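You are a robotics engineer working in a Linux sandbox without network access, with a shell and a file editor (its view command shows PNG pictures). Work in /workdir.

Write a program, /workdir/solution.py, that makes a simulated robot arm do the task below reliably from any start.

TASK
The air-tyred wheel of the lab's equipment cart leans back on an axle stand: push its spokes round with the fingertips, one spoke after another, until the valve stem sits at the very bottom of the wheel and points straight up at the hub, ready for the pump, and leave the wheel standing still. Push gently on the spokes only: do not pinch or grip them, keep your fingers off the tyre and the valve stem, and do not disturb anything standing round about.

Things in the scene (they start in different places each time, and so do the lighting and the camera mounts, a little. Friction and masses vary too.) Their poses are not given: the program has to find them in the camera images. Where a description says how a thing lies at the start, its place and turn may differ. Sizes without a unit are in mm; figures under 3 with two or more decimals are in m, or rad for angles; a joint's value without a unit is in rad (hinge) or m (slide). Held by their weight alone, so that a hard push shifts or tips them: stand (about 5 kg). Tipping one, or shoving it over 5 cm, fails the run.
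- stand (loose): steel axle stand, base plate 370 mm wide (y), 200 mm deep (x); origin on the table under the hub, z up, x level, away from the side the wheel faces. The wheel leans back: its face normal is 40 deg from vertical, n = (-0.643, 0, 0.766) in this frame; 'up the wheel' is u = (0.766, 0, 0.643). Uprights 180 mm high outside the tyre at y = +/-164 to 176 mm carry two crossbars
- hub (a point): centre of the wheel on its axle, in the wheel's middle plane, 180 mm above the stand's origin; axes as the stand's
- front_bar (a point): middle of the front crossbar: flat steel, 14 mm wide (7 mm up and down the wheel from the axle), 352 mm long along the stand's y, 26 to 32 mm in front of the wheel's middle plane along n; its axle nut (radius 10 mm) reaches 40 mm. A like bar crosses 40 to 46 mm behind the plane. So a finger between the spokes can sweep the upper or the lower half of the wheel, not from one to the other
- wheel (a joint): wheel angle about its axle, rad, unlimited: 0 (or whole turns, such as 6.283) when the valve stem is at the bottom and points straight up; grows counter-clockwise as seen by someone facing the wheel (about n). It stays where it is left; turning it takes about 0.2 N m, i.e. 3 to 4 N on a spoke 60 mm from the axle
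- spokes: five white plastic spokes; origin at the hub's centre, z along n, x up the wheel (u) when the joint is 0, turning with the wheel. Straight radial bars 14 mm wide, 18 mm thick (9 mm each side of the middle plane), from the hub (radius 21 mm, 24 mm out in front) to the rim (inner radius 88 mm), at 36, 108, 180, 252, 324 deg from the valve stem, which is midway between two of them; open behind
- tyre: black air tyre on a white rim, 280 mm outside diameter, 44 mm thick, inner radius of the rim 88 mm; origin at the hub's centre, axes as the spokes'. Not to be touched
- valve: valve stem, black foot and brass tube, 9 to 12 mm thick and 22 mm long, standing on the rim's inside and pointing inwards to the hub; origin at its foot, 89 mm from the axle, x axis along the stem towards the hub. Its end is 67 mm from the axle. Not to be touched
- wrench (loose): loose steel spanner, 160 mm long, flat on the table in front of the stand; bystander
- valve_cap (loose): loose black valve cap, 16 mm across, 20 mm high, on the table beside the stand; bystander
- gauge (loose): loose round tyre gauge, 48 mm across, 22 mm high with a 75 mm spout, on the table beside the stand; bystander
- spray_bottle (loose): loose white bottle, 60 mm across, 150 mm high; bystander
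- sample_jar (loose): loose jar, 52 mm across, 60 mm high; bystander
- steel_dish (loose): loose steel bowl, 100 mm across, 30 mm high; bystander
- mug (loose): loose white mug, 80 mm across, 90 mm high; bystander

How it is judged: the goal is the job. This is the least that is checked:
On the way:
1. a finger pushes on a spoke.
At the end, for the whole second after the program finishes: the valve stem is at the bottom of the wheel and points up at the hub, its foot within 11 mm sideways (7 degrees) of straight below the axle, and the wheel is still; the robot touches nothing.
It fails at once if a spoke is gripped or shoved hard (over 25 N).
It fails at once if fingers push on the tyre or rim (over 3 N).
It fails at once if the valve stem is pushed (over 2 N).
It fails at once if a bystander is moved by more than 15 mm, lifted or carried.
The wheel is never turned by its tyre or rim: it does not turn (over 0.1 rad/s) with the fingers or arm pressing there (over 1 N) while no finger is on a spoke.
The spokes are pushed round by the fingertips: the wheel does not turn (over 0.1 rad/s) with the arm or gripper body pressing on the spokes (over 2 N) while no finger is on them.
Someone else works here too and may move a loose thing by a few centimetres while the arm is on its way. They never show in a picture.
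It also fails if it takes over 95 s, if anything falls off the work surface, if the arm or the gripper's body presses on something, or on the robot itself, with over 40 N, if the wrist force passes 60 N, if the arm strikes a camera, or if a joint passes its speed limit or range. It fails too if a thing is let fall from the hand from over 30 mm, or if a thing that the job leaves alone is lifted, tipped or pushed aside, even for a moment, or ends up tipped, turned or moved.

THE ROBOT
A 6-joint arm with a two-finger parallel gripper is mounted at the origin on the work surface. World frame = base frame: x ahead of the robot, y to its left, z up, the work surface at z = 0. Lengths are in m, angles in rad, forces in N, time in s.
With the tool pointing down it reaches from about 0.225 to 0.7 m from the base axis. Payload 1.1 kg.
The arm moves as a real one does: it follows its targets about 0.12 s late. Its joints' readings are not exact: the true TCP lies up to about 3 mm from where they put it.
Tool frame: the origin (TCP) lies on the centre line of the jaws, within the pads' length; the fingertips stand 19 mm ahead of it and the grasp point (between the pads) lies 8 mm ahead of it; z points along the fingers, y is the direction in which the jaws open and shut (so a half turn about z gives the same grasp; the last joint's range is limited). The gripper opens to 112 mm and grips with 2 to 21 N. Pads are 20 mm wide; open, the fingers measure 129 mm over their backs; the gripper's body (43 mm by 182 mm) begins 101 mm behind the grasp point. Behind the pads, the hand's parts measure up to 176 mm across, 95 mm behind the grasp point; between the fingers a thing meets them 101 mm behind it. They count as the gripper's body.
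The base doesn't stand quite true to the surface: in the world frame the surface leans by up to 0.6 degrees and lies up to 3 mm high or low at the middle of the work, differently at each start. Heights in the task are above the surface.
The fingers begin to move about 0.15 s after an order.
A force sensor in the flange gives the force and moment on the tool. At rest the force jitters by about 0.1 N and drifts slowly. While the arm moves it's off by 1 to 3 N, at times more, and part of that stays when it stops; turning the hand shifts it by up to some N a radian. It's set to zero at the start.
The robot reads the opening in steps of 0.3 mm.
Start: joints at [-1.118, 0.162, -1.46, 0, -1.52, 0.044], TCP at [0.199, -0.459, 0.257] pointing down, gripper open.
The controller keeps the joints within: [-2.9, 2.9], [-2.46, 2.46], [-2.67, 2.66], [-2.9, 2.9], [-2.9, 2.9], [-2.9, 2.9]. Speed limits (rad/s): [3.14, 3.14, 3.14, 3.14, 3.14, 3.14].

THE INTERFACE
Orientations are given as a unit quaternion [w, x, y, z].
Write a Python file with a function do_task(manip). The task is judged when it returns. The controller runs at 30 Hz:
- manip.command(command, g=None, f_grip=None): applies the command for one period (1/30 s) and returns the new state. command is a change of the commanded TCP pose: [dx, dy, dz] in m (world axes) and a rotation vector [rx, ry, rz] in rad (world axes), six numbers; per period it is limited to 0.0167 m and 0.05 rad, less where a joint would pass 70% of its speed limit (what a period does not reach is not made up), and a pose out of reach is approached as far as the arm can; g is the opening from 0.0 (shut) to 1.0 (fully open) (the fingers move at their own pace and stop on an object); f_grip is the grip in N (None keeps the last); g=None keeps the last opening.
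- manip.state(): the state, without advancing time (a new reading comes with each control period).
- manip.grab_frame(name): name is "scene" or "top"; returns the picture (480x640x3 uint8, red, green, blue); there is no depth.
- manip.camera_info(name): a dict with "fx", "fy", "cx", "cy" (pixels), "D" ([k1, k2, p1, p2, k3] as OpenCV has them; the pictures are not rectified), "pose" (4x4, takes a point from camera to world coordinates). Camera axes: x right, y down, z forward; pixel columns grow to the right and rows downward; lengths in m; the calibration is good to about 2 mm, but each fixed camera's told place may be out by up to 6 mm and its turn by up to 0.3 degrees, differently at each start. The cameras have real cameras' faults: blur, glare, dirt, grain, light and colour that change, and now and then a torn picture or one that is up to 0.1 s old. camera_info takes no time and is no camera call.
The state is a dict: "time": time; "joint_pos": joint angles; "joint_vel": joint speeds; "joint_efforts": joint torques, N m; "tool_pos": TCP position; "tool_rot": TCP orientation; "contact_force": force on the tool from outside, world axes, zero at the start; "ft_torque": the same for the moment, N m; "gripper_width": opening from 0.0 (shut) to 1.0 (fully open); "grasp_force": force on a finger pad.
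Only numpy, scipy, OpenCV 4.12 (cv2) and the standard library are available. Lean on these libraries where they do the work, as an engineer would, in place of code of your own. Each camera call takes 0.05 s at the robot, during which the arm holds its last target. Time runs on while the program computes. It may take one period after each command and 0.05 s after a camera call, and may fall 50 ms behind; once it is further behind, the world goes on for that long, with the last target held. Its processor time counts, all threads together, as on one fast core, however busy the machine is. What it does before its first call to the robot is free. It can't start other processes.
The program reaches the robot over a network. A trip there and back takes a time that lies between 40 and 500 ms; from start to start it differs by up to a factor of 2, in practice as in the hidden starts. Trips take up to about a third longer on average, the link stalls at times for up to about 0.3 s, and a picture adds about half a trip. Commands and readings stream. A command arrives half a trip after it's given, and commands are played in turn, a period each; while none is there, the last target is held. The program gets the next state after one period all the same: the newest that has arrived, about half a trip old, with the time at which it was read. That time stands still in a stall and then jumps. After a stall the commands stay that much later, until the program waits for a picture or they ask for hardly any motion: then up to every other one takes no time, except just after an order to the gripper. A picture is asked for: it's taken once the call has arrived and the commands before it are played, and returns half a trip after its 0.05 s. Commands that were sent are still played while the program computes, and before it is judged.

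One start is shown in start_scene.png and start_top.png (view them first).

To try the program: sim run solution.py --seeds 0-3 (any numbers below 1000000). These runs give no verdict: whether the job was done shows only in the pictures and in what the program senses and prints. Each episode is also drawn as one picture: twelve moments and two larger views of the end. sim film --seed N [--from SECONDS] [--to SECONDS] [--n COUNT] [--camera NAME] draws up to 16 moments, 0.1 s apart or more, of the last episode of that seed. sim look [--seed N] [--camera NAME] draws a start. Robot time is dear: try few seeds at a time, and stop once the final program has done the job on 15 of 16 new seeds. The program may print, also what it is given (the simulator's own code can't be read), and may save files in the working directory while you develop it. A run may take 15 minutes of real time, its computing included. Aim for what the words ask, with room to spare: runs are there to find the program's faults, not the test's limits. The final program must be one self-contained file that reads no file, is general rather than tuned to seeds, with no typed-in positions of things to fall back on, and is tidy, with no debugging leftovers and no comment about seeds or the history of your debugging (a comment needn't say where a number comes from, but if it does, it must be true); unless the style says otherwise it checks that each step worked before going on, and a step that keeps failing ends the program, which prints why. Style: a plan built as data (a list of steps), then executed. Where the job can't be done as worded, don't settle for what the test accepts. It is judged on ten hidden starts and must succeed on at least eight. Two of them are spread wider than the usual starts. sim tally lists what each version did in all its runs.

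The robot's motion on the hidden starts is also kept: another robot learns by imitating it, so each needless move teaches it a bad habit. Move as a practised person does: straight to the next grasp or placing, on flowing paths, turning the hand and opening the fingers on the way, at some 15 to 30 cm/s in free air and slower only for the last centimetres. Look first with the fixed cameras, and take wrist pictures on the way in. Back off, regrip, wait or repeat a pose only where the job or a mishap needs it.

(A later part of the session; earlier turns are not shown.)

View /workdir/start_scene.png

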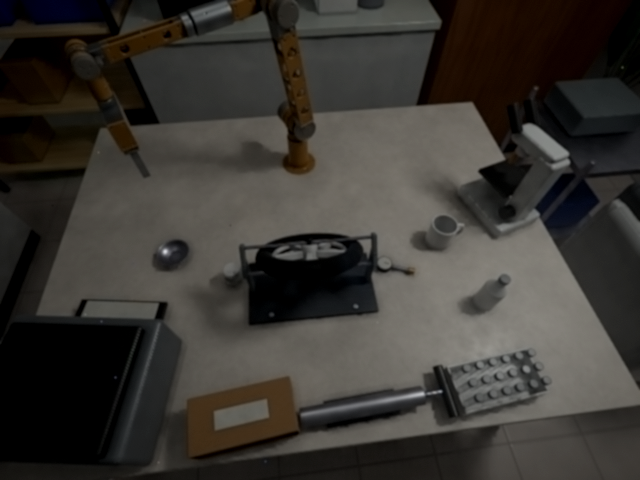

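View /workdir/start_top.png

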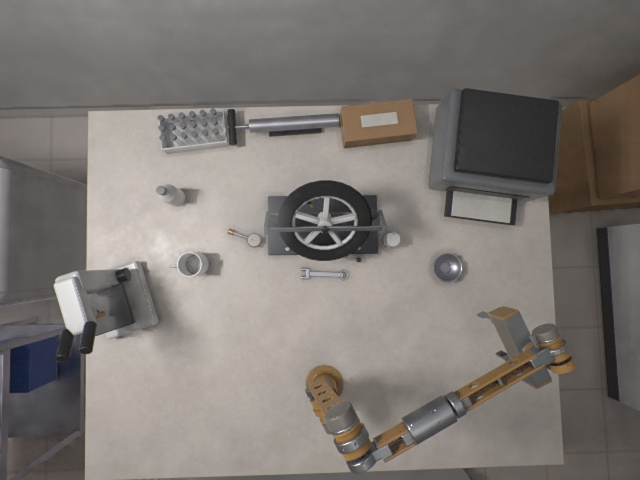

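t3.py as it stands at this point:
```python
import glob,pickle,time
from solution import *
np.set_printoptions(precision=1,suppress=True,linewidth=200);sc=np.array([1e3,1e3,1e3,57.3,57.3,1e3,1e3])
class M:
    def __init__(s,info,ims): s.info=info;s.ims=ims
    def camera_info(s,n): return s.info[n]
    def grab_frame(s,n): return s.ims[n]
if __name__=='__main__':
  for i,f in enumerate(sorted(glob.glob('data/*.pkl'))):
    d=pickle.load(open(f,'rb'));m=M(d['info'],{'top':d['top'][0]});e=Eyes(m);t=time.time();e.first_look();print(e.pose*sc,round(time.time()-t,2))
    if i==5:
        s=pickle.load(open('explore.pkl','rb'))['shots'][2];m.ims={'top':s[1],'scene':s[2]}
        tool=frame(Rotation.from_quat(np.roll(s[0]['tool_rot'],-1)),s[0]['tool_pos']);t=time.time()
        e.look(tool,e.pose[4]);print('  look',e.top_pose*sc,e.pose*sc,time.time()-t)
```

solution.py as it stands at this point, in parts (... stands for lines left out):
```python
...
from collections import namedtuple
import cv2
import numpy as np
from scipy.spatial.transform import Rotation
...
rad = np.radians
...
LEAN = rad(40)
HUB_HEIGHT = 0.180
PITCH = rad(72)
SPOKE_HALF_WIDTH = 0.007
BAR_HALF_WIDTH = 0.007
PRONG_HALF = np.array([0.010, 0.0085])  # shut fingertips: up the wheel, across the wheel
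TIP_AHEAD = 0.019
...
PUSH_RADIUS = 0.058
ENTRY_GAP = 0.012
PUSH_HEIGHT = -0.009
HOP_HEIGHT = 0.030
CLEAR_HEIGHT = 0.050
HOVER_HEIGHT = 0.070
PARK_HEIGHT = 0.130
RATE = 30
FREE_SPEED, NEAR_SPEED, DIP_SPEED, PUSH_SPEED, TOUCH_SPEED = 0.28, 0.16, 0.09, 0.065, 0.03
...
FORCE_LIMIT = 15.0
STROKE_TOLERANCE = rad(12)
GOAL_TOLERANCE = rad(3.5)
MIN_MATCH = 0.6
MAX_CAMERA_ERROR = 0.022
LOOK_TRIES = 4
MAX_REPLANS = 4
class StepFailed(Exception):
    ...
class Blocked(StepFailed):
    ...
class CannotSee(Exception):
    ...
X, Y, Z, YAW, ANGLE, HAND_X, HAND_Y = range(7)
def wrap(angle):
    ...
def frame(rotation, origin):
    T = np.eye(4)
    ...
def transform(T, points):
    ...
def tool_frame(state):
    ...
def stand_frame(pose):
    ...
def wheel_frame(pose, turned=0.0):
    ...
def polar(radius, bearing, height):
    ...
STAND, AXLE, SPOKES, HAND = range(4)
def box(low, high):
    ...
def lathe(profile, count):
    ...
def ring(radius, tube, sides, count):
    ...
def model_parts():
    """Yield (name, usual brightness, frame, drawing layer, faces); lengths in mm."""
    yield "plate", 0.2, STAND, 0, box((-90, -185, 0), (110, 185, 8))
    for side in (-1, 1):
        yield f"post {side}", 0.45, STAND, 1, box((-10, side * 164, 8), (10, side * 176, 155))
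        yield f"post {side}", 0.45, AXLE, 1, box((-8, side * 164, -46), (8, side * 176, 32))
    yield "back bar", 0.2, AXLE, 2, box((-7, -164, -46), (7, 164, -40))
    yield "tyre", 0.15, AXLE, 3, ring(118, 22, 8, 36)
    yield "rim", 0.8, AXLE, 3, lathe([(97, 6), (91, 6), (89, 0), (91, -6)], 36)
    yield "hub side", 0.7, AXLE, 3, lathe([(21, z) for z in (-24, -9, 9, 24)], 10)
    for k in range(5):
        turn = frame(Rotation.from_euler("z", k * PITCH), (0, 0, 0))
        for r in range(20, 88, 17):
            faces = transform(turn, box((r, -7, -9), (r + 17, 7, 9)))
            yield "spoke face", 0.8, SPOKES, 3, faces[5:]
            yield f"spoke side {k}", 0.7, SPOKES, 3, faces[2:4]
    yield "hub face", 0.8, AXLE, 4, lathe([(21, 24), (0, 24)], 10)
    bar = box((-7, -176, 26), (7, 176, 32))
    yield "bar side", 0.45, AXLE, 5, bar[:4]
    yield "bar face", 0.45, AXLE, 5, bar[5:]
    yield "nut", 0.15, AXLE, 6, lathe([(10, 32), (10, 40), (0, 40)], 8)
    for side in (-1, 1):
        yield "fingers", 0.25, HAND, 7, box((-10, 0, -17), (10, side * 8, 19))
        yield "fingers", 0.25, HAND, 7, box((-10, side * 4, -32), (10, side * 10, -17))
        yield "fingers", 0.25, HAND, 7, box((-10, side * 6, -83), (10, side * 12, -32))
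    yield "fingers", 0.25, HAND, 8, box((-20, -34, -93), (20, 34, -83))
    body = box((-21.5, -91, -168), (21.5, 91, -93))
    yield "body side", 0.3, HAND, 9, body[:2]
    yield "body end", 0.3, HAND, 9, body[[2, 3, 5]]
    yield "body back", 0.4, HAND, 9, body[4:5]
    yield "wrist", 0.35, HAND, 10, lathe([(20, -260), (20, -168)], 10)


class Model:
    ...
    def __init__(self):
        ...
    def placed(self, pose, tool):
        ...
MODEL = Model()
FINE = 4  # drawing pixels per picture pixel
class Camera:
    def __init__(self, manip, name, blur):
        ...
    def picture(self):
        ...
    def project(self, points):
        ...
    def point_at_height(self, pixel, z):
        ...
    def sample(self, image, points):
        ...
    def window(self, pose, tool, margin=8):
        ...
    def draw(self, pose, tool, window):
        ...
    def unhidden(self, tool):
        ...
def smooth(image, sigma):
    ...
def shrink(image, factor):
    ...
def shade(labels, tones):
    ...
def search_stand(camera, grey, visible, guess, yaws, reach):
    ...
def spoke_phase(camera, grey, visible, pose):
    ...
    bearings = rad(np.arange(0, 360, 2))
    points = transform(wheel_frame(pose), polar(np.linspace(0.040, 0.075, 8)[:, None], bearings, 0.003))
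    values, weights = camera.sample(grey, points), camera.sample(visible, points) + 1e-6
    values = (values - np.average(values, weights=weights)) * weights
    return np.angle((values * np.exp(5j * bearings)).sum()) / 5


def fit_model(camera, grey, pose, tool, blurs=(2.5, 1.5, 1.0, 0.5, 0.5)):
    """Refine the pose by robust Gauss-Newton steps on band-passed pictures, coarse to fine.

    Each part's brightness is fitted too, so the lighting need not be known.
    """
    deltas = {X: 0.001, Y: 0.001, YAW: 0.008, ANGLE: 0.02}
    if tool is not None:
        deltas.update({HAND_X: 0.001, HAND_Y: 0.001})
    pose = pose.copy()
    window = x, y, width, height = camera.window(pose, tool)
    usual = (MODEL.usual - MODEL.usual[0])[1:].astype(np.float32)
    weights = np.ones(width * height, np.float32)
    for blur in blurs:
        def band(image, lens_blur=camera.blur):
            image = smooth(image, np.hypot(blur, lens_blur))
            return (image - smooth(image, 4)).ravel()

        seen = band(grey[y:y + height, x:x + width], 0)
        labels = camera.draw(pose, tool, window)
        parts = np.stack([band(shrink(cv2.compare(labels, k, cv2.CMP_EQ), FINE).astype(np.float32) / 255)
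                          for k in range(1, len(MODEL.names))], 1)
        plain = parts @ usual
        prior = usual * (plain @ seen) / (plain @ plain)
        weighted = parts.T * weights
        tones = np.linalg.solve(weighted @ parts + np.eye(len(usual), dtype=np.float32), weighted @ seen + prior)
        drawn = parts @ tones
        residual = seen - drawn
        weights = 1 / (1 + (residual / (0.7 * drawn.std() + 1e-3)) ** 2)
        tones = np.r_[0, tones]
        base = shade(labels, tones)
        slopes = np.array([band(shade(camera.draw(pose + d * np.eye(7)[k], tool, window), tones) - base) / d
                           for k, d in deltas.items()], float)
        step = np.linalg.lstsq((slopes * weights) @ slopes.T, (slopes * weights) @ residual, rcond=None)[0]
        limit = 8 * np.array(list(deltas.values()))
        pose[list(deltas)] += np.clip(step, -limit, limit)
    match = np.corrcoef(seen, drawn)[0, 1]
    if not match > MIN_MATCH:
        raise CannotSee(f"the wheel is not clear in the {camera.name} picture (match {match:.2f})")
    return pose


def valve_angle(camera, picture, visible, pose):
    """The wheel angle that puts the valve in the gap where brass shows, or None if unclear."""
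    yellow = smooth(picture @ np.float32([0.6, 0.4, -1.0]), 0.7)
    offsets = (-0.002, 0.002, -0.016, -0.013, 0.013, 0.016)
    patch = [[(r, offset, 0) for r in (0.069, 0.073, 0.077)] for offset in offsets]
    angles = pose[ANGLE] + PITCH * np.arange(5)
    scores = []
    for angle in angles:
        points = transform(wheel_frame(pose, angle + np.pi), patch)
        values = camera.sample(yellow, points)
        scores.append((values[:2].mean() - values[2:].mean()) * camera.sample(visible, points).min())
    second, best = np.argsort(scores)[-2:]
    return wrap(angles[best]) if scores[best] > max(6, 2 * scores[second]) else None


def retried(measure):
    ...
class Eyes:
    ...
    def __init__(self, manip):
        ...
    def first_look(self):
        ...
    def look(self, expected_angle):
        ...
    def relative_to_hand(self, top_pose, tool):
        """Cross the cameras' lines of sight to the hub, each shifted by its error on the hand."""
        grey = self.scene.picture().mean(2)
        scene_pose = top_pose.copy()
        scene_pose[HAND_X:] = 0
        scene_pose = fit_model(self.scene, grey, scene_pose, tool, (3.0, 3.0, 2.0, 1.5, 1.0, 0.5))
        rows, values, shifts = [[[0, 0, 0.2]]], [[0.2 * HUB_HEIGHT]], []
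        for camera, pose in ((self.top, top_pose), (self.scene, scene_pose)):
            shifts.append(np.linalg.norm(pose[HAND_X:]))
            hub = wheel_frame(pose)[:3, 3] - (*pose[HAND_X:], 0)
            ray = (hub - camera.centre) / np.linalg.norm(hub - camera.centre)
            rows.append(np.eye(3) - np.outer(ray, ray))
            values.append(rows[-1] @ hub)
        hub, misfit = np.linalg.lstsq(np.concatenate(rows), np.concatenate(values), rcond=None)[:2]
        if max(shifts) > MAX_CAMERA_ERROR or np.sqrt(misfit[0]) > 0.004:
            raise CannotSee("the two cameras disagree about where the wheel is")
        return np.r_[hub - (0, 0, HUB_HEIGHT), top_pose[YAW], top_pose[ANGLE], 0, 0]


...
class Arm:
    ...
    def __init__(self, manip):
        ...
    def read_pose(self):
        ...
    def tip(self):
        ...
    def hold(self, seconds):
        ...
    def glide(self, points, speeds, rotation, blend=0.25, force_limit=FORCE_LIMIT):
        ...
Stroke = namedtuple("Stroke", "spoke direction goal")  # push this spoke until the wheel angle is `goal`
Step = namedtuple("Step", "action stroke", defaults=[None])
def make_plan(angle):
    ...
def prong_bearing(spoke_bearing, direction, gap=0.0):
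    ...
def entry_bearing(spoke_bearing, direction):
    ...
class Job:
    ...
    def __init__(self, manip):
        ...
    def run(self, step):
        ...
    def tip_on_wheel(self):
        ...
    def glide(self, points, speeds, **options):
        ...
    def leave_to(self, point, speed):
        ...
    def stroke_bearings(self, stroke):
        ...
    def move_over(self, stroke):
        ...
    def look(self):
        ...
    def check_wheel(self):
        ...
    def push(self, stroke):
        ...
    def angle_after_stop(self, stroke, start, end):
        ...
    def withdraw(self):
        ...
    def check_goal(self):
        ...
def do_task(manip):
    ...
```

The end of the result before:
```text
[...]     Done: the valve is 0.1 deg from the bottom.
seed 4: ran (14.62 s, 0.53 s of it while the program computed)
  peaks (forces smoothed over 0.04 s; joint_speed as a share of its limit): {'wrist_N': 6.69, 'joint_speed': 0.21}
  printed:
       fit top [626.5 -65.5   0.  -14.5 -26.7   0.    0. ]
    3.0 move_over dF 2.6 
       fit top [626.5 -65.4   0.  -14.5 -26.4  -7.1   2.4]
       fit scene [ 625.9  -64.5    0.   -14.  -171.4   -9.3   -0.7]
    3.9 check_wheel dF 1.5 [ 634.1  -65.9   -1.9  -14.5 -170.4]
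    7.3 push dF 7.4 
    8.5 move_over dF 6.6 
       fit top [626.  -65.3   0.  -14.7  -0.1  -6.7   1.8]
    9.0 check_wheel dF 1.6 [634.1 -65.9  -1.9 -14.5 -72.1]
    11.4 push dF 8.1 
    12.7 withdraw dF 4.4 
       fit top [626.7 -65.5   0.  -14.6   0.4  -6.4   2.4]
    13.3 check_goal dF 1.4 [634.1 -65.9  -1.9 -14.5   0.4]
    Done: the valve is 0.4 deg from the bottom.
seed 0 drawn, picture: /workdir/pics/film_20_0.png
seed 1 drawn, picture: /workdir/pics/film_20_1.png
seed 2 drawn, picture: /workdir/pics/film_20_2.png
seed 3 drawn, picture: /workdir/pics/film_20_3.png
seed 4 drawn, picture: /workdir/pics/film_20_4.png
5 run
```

```bash
cd /workdir; cat > ends.py <<'E'
import sys
from t3 import *
n=int(sys.argv[1]);T=[]
for f in sorted(glob.glob('runs/*'))[-n:]:
    d=pickle.load(open(f,'rb'));name,i,_,tool,p=[x for x in d['fits'] if x[0]=='top'][-1]
    c=Camera(M(d['info'],{'top':d['shots'][i][1]}),'top',.6);im=c.picture()
    u,v=np.meshgrid(np.linspace(.15,-.15,400),np.linspace(.15,-.15,400),indexing='ij')
    o=c.sample(im,transform(wheel_frame(p),np.stack([u,v,0*u],-1)))[...,::-1].clip(0,255).astype('uint8').copy()
    for s in(-1,1): cv2.line(o,(200+s*15,325),(200+s*15,360),(0,255,0),1)
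    T.append(o)
while len(T)%4:T.append(0*o)
cv2.imwrite('z.png',np.vstack([np.hstack(T[i:i+4]) for i in range(0,len(T),4)]))
E
python3 ends.py 7
cat > ov.py <<'E'
from t3 import *
rows=[]
for f in sorted(glob.glob('runs/*'))[-4:]:
    d=pickle.load(open(f,'rb'));r=[]
    for name,i,_,tool,p in d['fits'][1:3]:
        c=Camera(M(d['info'],{name:d['shots'][i][1]}),name,.6);im=c.picture()
        x,y=(c.project(transform(tool,[0,0,-.07]))-(55,55)).astype(int);L=c.draw(p,tool,(x,y,110,110))
        o=cv2.resize(im[y:y+110,x:x+110,::-1],None,fx=4,fy=4,interpolation=cv2.INTER_CUBIC).clip(0,255).astype('uint8');o2=o.copy()
        o2[(cv2.dilate(L,np.ones((2,2)))!=cv2.erode(L,np.ones((2,2))))]=(0,255,0);r+=[o,o2]
    rows.append(np.hstack(r))
cv2.imwrite('z2.png',np.vstack(rows))
E
python3 ov.py
```

View /workdir/z.png

View /workdir/z2.png

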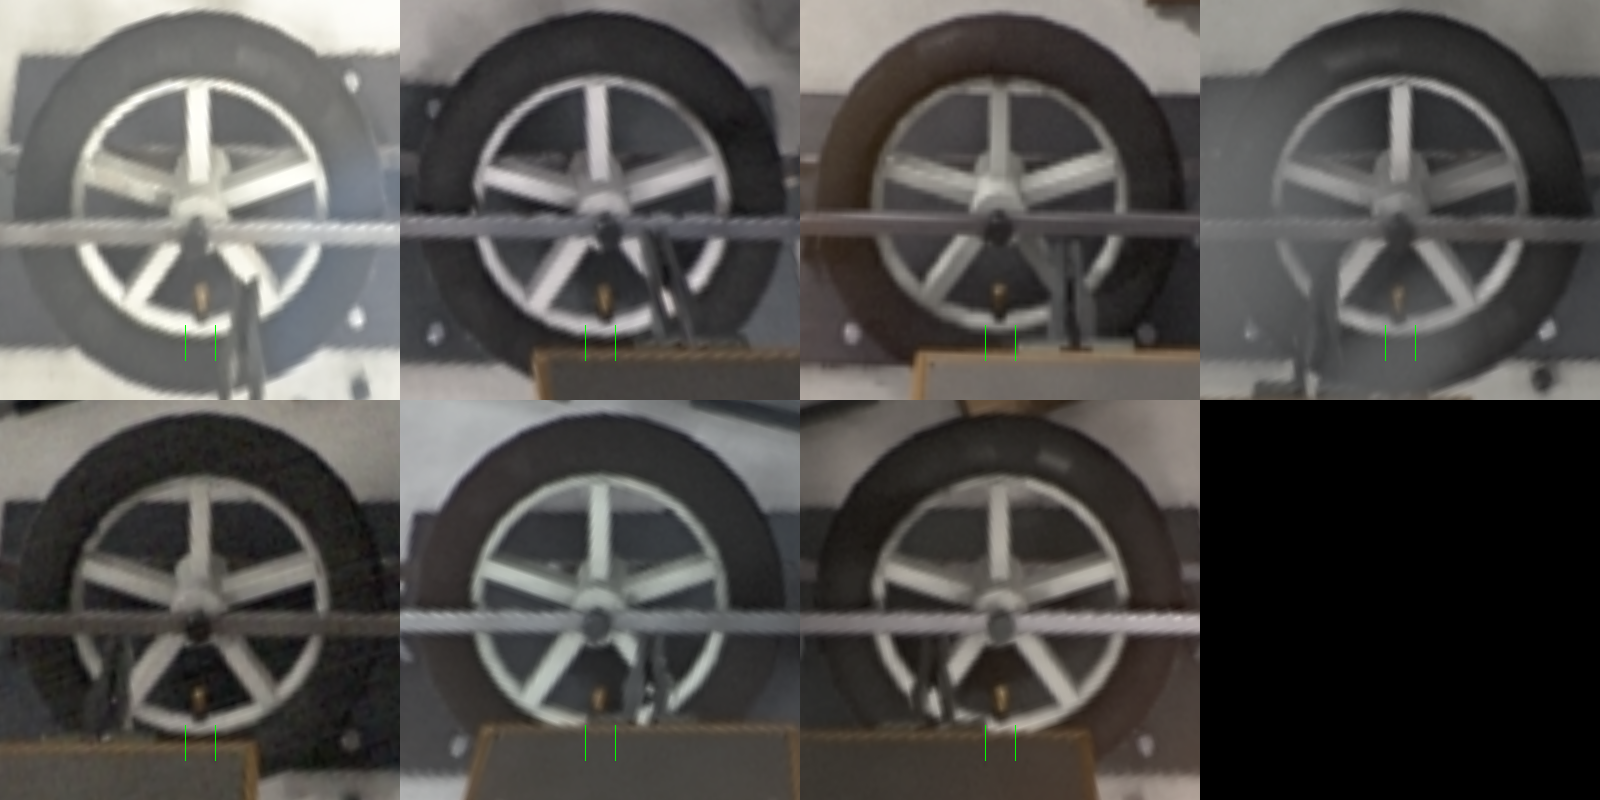

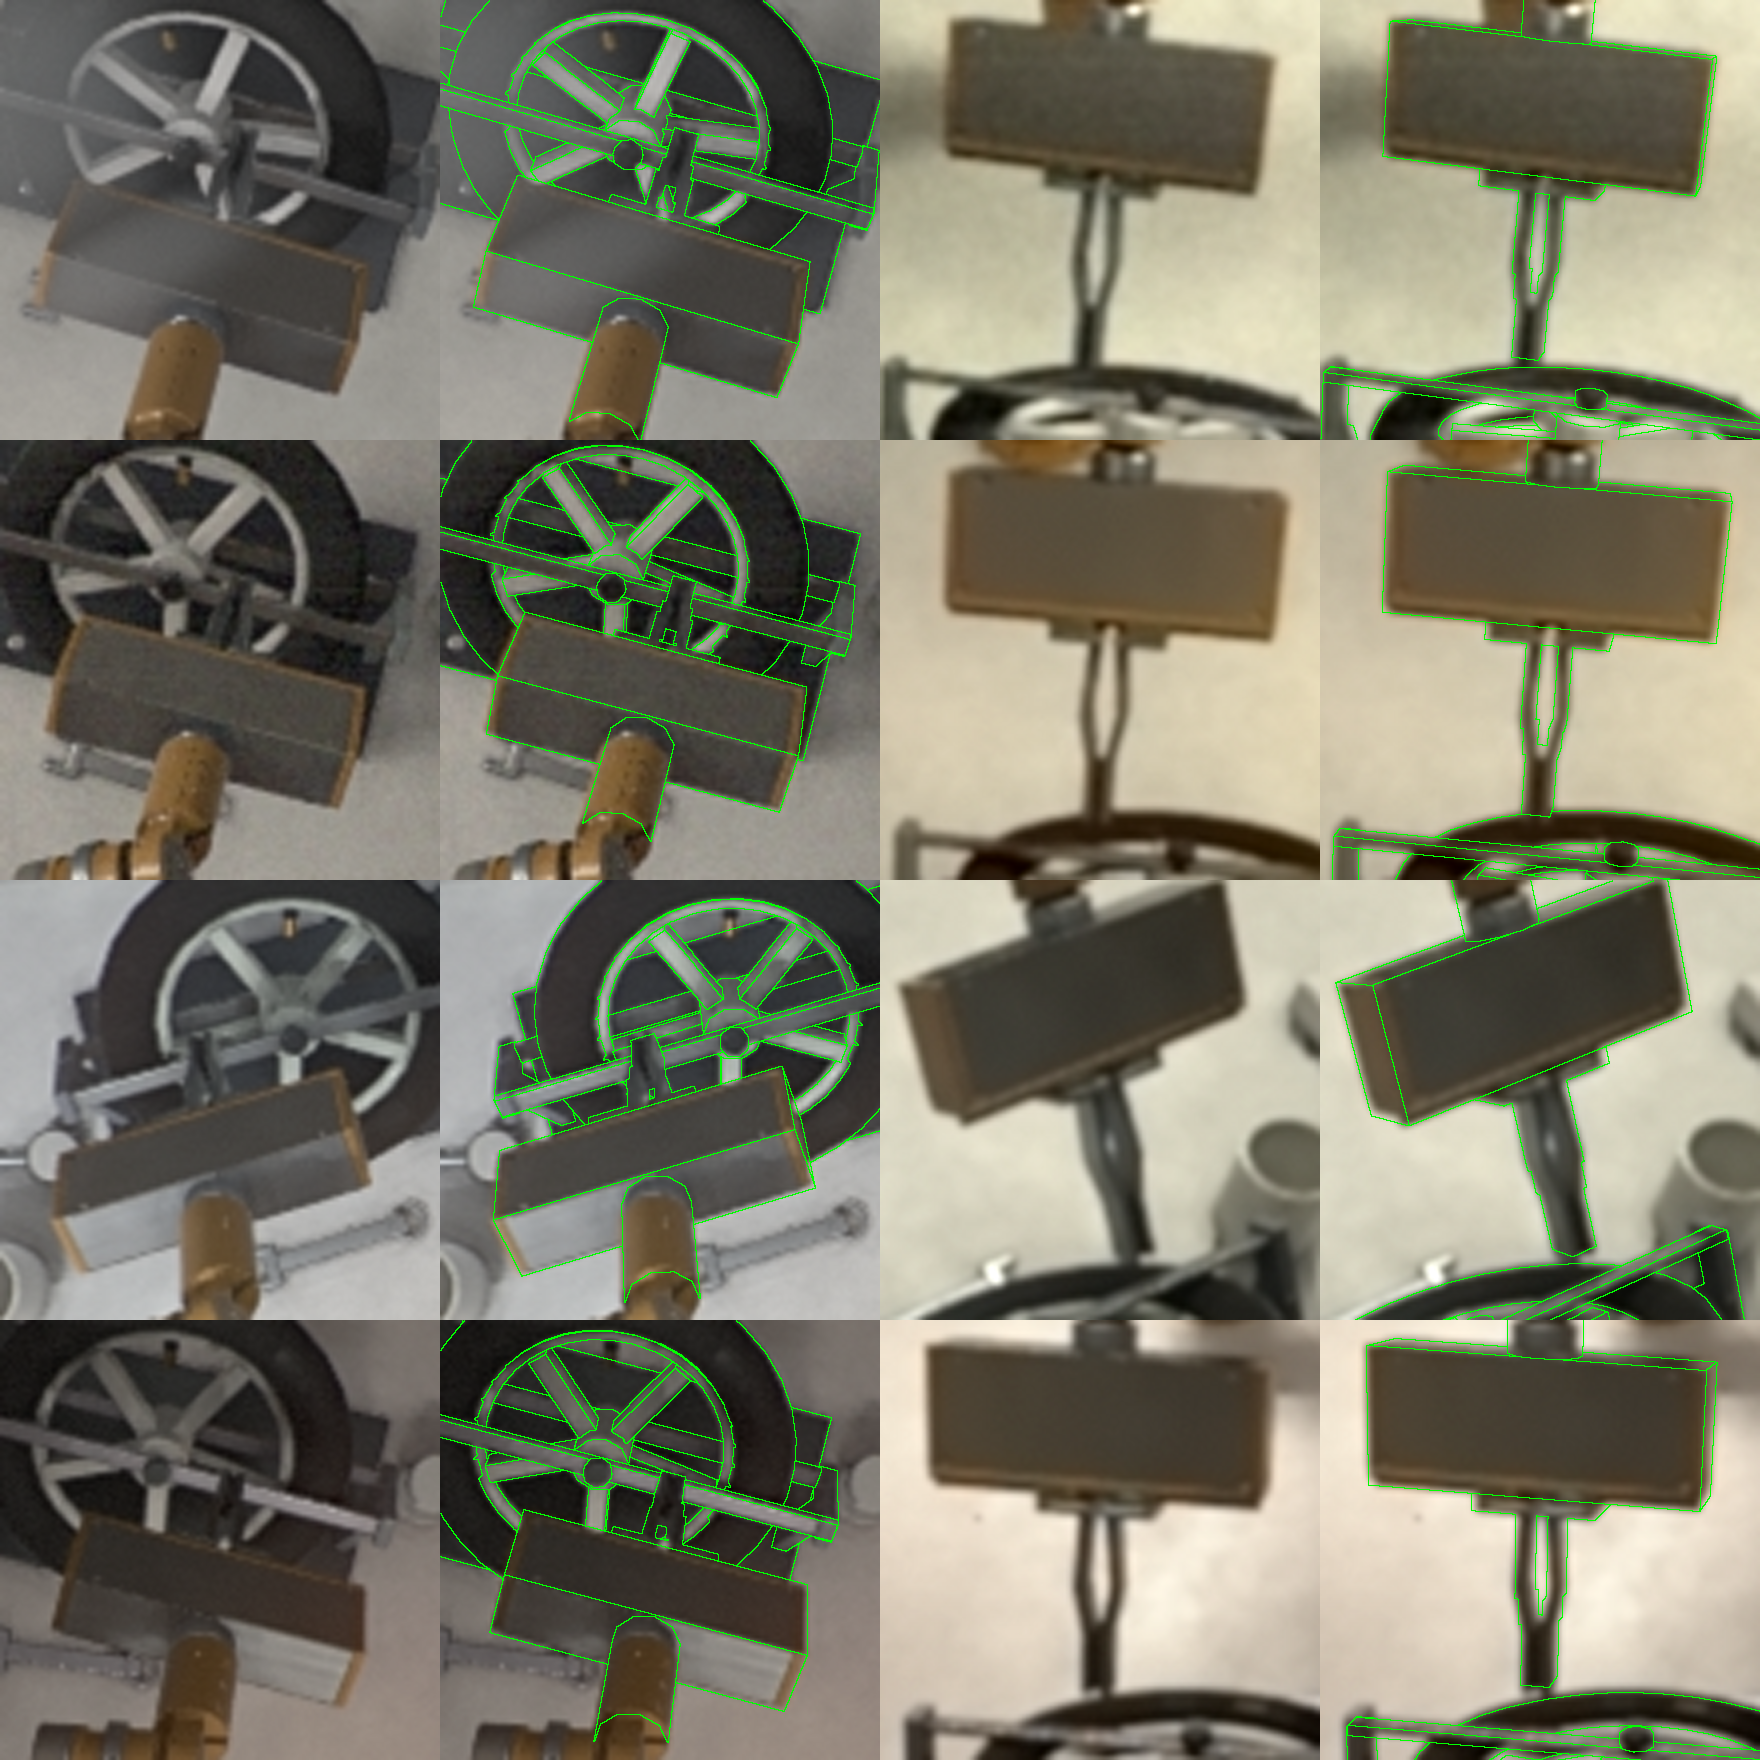

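```bash
cd /workdir; cat > t4.py <<'E'
from t3 import *
import solution as S, copy
from multiprocessing import Pool
class M2(M):
    def state(s): return s.st
def one(f):
    rng=np.random.default_rng(1);d=pickle.load(open(f,'rb'));out=[];ref=None
    i=[x for x in d['fits'] if x[0]=='scene'][0][1]
    for k in range(9):
        info=copy.deepcopy(d['info'])
        if k:
            for c in info.values():
                u=lambda:(lambda v:v/np.linalg.norm(v))(rng.normal(size=3))
                c['pose'][:3,3]+=.006*u();c['pose'][:3,:3]=Rotation.from_rotvec(rad(.3)*u()).as_matrix()@c['pose'][:3,:3]
        m=M2(info,{'top':d['shots'][i-1][1],'scene':d['shots'][i][1]});m.st=d['shots'][i-1][2];e=Eyes(m)
        p=d['fits'][0][4].copy()
        if k: a=rng.uniform(0,7);p[:4]+=[.05*np.cos(a),.05*np.sin(a),0,rad(rng.uniform(-12,12))]
        e.top_pose=p
        try: e.look(0.)
        except CannotSee as x: out.append(str(x));continue
        if k==0: ref=e.pose.copy()
        else: out.append((e.pose-ref)[:5]*sc[:5])
    ok=np.array([o for o in out if not isinstance(o,str)])
    return f[-10:],np.abs(ok).max(0),[o for o in out if isinstance(o,str)]
if __name__=='__main__':
  with Pool(4) as p:
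    for r in p.map(one,sorted(glob.glob('runs/*'))[2:]):print(*r)
E
export OMP_NUM_THREADS=1 OPENBLAS_NUM_THREADS=1; python3 t4.py
mkdir -p looks; time (for s in $(seq 100 159); do p=$(sim look --seed $s --camera top | sed 's/picture: //'); mv $p looks/$s.png; done); ls looks | wc -l
```

```text
127231.pkl [2.  1.1 3.6 0.8 1.2] []
552065.pkl [1.3 0.9 3.1 0.6 0.7] ['the wheel is not clear in the scene picture (match 0.56)', 'the wheel is not clear in the scene picture (match 0.42)', 'the wheel is not clear in the scene picture (match 0.36)']
259647.pkl [1.4 0.9 1.9 0.5 0.3] []
051818.pkl [3.2 6.5 3.  0.5 0.5] []
223454.pkl [3.6 0.9 4.4 0.4 0.4] ['the two cameras disagree about where the wheel is']
60

real	5m59.771s
user	0m4.056s
sys	0m1.516s
```

```bash
cd /workdir; python3 - <<'E'
s=open('solution.py').read()
def rep(a,b):
    global s
    assert s.count(a)==1,a
    s=s.replace(a,b)
a=s.index('def fit_model');b=s.index('def valve_angle')
s=s[:a]+'''def fit_step(camera, grey, pose, tool, blur):
    """One robust Gauss-Newton step on band-passed pictures: (change of pose, match from -1 to 1).

    Each part's brightness is fitted too, so the lighting need not be known.
    """
    def band(image, lens_blur=camera.blur):
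        image = smooth(image, np.hypot(blur, lens_blur))
        return (image - smooth(image, 3 + 1.5 * blur)).ravel()

    window = x, y, width, height = camera.window(pose, tool)
    seen = band(grey[y:y + height, x:x + width], 0)
    labels = camera.draw(pose, tool, window)
    parts = np.stack([band(shrink(cv2.compare(labels, k, cv2.CMP_EQ), FINE).astype(np.float32) / 255)
                      for k in range(1, len(MODEL.names))], 1)
    usual = (MODEL.usual - MODEL.usual[0])[1:].astype(np.float32)
    plain = parts @ usual
    prior = usual * (plain @ seen) / (plain @ plain)
    weights = np.ones_like(seen)
    for _ in range(2):
        weighted = parts.T * weights
        tones = np.linalg.solve(weighted @ parts + np.eye(len(usual), dtype=np.float32), weighted @ seen + prior)
        drawn = parts @ tones
        weights = 1 / (1 + ((seen - drawn) / (drawn.std() + 1e-3)) ** 2)

    tones = np.r_[0, tones]
    base = shade(labels, tones)
    free = [X, Y, YAW, ANGLE] + ([] if tool is None else [HAND_X, HAND_Y])
    slopes = np.array([band(shade(camera.draw(pose + nudge, tool, window), tones) - base)
                       for nudge in np.diag(NUDGES)[free]], float)
    step = np.zeros(7)
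    step[free] = np.linalg.lstsq((slopes * weights) @ slopes.T, (slopes * weights) @ (seen - drawn), rcond=None)[0]
    return np.clip(step, -8, 8) * NUDGES, np.corrcoef(seen, drawn)[0, 1]


def fit_model(camera, grey, pose, tool):
    """Refine the pose, from coarse to fine."""
    for blur in (3.0, 1.5, 0.5):
        for _ in range(4):
            step, match = fit_step(camera, grey, pose, tool, blur)
            pose = pose + step
            if np.abs(step / NUDGES).max() < 0.3 + 0.7 * blur:
                break
    if not match > MIN_MATCH:
        raise CannotSee(f"the wheel is not clear in the {camera.name} picture (match {match:.2f})")
    return pose


'''+s[b:]
rep('''range(7)

''','''range(7)
NUDGES = np.array([0.001, 0.001, 0.001, 0.008, 0.02, 0.001, 0.001])  # each about a third of a pixel

''')
rep('''        scene_pose[HAND_X:] = 0
        scene_pose = fit_model(self.scene, grey, scene_pose, tool, (3.0, 3.0, 2.0, 1.5, 1.0, 0.5))
''','''        scene_pose[:2] -= top_pose[HAND_X:]
        scene_pose[HAND_X:] = 0
        scene_pose = fit_model(self.scene, grey, scene_pose, tool)
''')
rep("side * 6, -83)","side * 6, -85)");rep("box((-20, -34, -93), (20, 34, -83))","box((-20, -34, -94), (20, 34, -85))")
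rep("box((-21.5, -91, -168), (21.5, 91, -93))","box((-21.5, -91, -169), (21.5, 91, -94))");rep("(20, -168)","(20, -169)")
open('solution.py','w').write(s)
E
cat > t5.py <<'E'
from t3 import *
import solution as S
from multiprocessing import Pool
info=pickle.load(open(sorted(glob.glob('data/*'))[3],'rb'))['info']
def one(f):
    im=cv2.imread(f)[...,::-1].copy();e=Eyes(M(info,{'top':im}));ms=[]
    t=time.time()
    try: e.first_look()
    except CannotSee as x: print(f,x);return cv2.resize(im[60:360,170:470,::-1],(180,180))
    t=time.time()-t;p=e.pose;c=e.top;pic=c.picture();mt=fit_step(c,pic.mean(2),p,None,.5)[1]
    y=smooth(pic@np.float32([.6,.4,-1]),.7);patch=[[(r,o,0) for r in(.069,.073,.077)] for o in(-.002,.002,-.016,-.013,.013,.016)]
    sc_=[(lambda v:v[:2].mean()-v[2:].mean())(c.sample(y,transform(wheel_frame(p,p[4]+np.pi+k*PITCH),patch))) for k in range(5)]
    print(f,(p*sc)[[0,1,3,4]],'%.2f'%mt,'%.0f %.0f'%(sc_[0],max(sc_[1:])),'%.2f'%t)
    u,v=np.meshgrid(np.linspace(.12,-.12,180),np.linspace(.12,-.12,180),indexing='ij')
    return c.sample(pic,transform(wheel_frame(p,p[4]),np.stack([u,v,0*u],-1)))[...,::-1].clip(0,255).astype('uint8')
with Pool(4) as p:T=p.map(one,sorted(glob.glob('looks/*')))
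cv2.imwrite('z.png',np.vstack([np.hstack(T[i:i+10]) for i in range(0,60,10)]))
E
export OMP_NUM_THREADS=1 OPENBLAS_NUM_THREADS=1; python3 t4.py; python3 t5.py | sort
```

View /workdir/z.png

```text
127231.pkl [1.5 1.  3.4 0.5 0.4] []
552065.pkl [1.2 0.7 2.4 0.6 0.4] []
259647.pkl [1.6 0.8 2.  0.4 0.2] []
051818.pkl [1.6 1.2 2.7 0.3 0.2] []
223454.pkl [1.7 0.7 2.4 0.3 0.2] []
looks/100.png [ 555.3   95.6  -13.1 -137.4] 0.91 37 3 0.35
looks/101.png [637.5 -28.8   3.8 161.3] 0.85 23 0 0.41
looks/102.png [ 499.1  128.4   -4.3 -164. ] 0.85 14 1 0.40
looks/103.png [ 536.1  -49.5   14.6 -148. ] 0.90 22 1 0.45
looks/104.png [588.3  25.1 -11.8 168.1] 0.87 24 0 0.28
looks/105.png the valve stem does not show
looks/106.png [ 517.3  148.6   -3.3 -135.2] 0.90 11 1 0.29
looks/107.png [505.8 -12.5   9.8 178.6] 0.89 22 1 0.29
looks/108.png [563.9 -50.   -5.4 156.5] 0.73 9 0 0.42
looks/109.png [ 599.3   85.6   -5.7 -172.5] 0.85 29 1 0.39
looks/110.png [501.2  81.4   1.3 156.4] 0.85 17 0 0.39
looks/111.png [ 479.3 -147.5    7.7 -156.8] 0.79 17 -0 0.42
looks/112.png [544.3 -13.5 -15.9 141.6] 0.83 12 3 0.48
looks/113.png [621.7 -51.4   5.3 176.3] 0.90 32 2 0.38
looks/114.png [ 616.6    3.3    7.5 -171. ] 0.79 11 2 0.38
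looks/115.png [538.6  90.1  13.1 134.3] 0.71 7 3 0.39
looks/116.png [514.6  50.6  18.7 180. ] 0.83 12 1 0.26
looks/117.png [ 552.8  -15.2   -3.  -178.3] 0.80 12 1 0.30
looks/118.png [ 607.9  191.6   -6.7 -177.3] 0.89 23 1 0.27
looks/119.png [ 628.9  -27.7  -10.6 -156.9] 0.85 28 0 0.27
looks/120.png [590.6 176.1  -4.6 135.9] 0.89 20 4 0.45
looks/121.png [ 465.9   46.     5.2 -172.7] 0.81 10 1 0.37
looks/122.png [ 594.7  -95.6   -7.2 -151.1] 0.82 10 4 0.37
looks/123.png [540.3 -18.9  -9.2 150.3] 0.76 9 3 0.39
looks/124.png [ 611.4   44.3   10.3 -165.9] 0.87 20 -0 0.42
looks/125.png [628.4  66.6  -8.1 143.4] 0.89 20 2 0.47
looks/126.png [442.4 162.6  18.7 146.1] 0.81 8 2 0.41
looks/127.png the valve stem does not show
looks/128.png [498.4 107.5  -1.2 140.7] 0.87 22 1 0.39
looks/129.png [ 483.6   -3.    16.5 -155.4] 0.89 23 1 0.40
looks/130.png [ 608.8   12.5   -2.4 -157.5] 0.83 20 0 0.47
looks/131.png [652.6  79.  -11.2 142.2] 0.89 26 1 0.41
looks/132.png [ 523.3   60.2   16.5 -150.5] 0.80 22 3 0.27
looks/133.png [ 494.9   62.3    5.2 -171.7] 0.86 17 1 0.26
looks/134.png [527.   -8.8  11.7 161.4] 0.86 10 1 0.25
looks/135.png [481.5 -34.9  19.3 154.1] 0.86 38 0 0.27
looks/136.png [ 588.2  -45.8   -2.6 -150.5] 0.90 48 3 0.35
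looks/137.png [607.3  68.9   6.7 177. ] 0.81 7 3 0.33
looks/138.png [ 594.7  187.9   17.6 -147.8] 0.82 16 3 0.29
looks/139.png [ 459.6  132.3  -14.5 -139.8] 0.80 12 4 0.47
looks/140.png [ 633.1   74.5   -8.2 -171.3] 0.72 7 0 0.32
looks/141.png [ 515.3   29.8   -9.8 -176.4] 0.87 18 1 0.31
looks/142.png [ 479.4   35.    18.  -155.8] 0.84 15 1 0.25
looks/143.png [ 545.8   93.3    7.7 -162.1] 0.84 22 0 0.30
looks/144.png [546.6  -5.2 -11.5 160.9] 0.89 15 1 0.43
looks/145.png [ 574.3   37.1   -7.8 -145.7] 0.78 19 6 0.43
looks/146.png [ 559.8  112.4   -4.4 -143.9] 0.69 19 4 0.39
looks/147.png [ 495.6  159.3    3.9 -155.9] 0.86 18 0 0.47
looks/148.png [461.8  20.3   8.8 169.9] 0.84 15 4 0.46
looks/149.png [503.7  42.7   8.5 176.1] 0.85 9 2 0.43
looks/150.png [ 447.2  237.1   -5.2 -164.7] 0.80 15 0 0.40
looks/151.png the valve stem does not show
looks/152.png [ 525.   -71.9    4.  -176.4] 0.78 12 1 0.30
looks/153.png [578.9  14.1  12.7 168.8] 0.84 10 0 0.25
looks/154.png [ 491.5  141.8  -10.1 -143.6] 0.82 34 4 0.26
looks/155.png [509.9  34.3   6.  156.9] 0.76 12 1 0.28
looks/156.png [ 477.8 -134.3  -11.5  157.2] 0.80 8 0 0.38
looks/157.png [535.9 161.2  -9.5 164.1] 0.82 33 0 0.45
looks/158.png [ 583.    65.6    5.3 -158.8] 0.82 11 -0 0.38
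looks/159.png [ 601.4   73.5   -5.4 -134.9] 0.75 17 3 0.46
```

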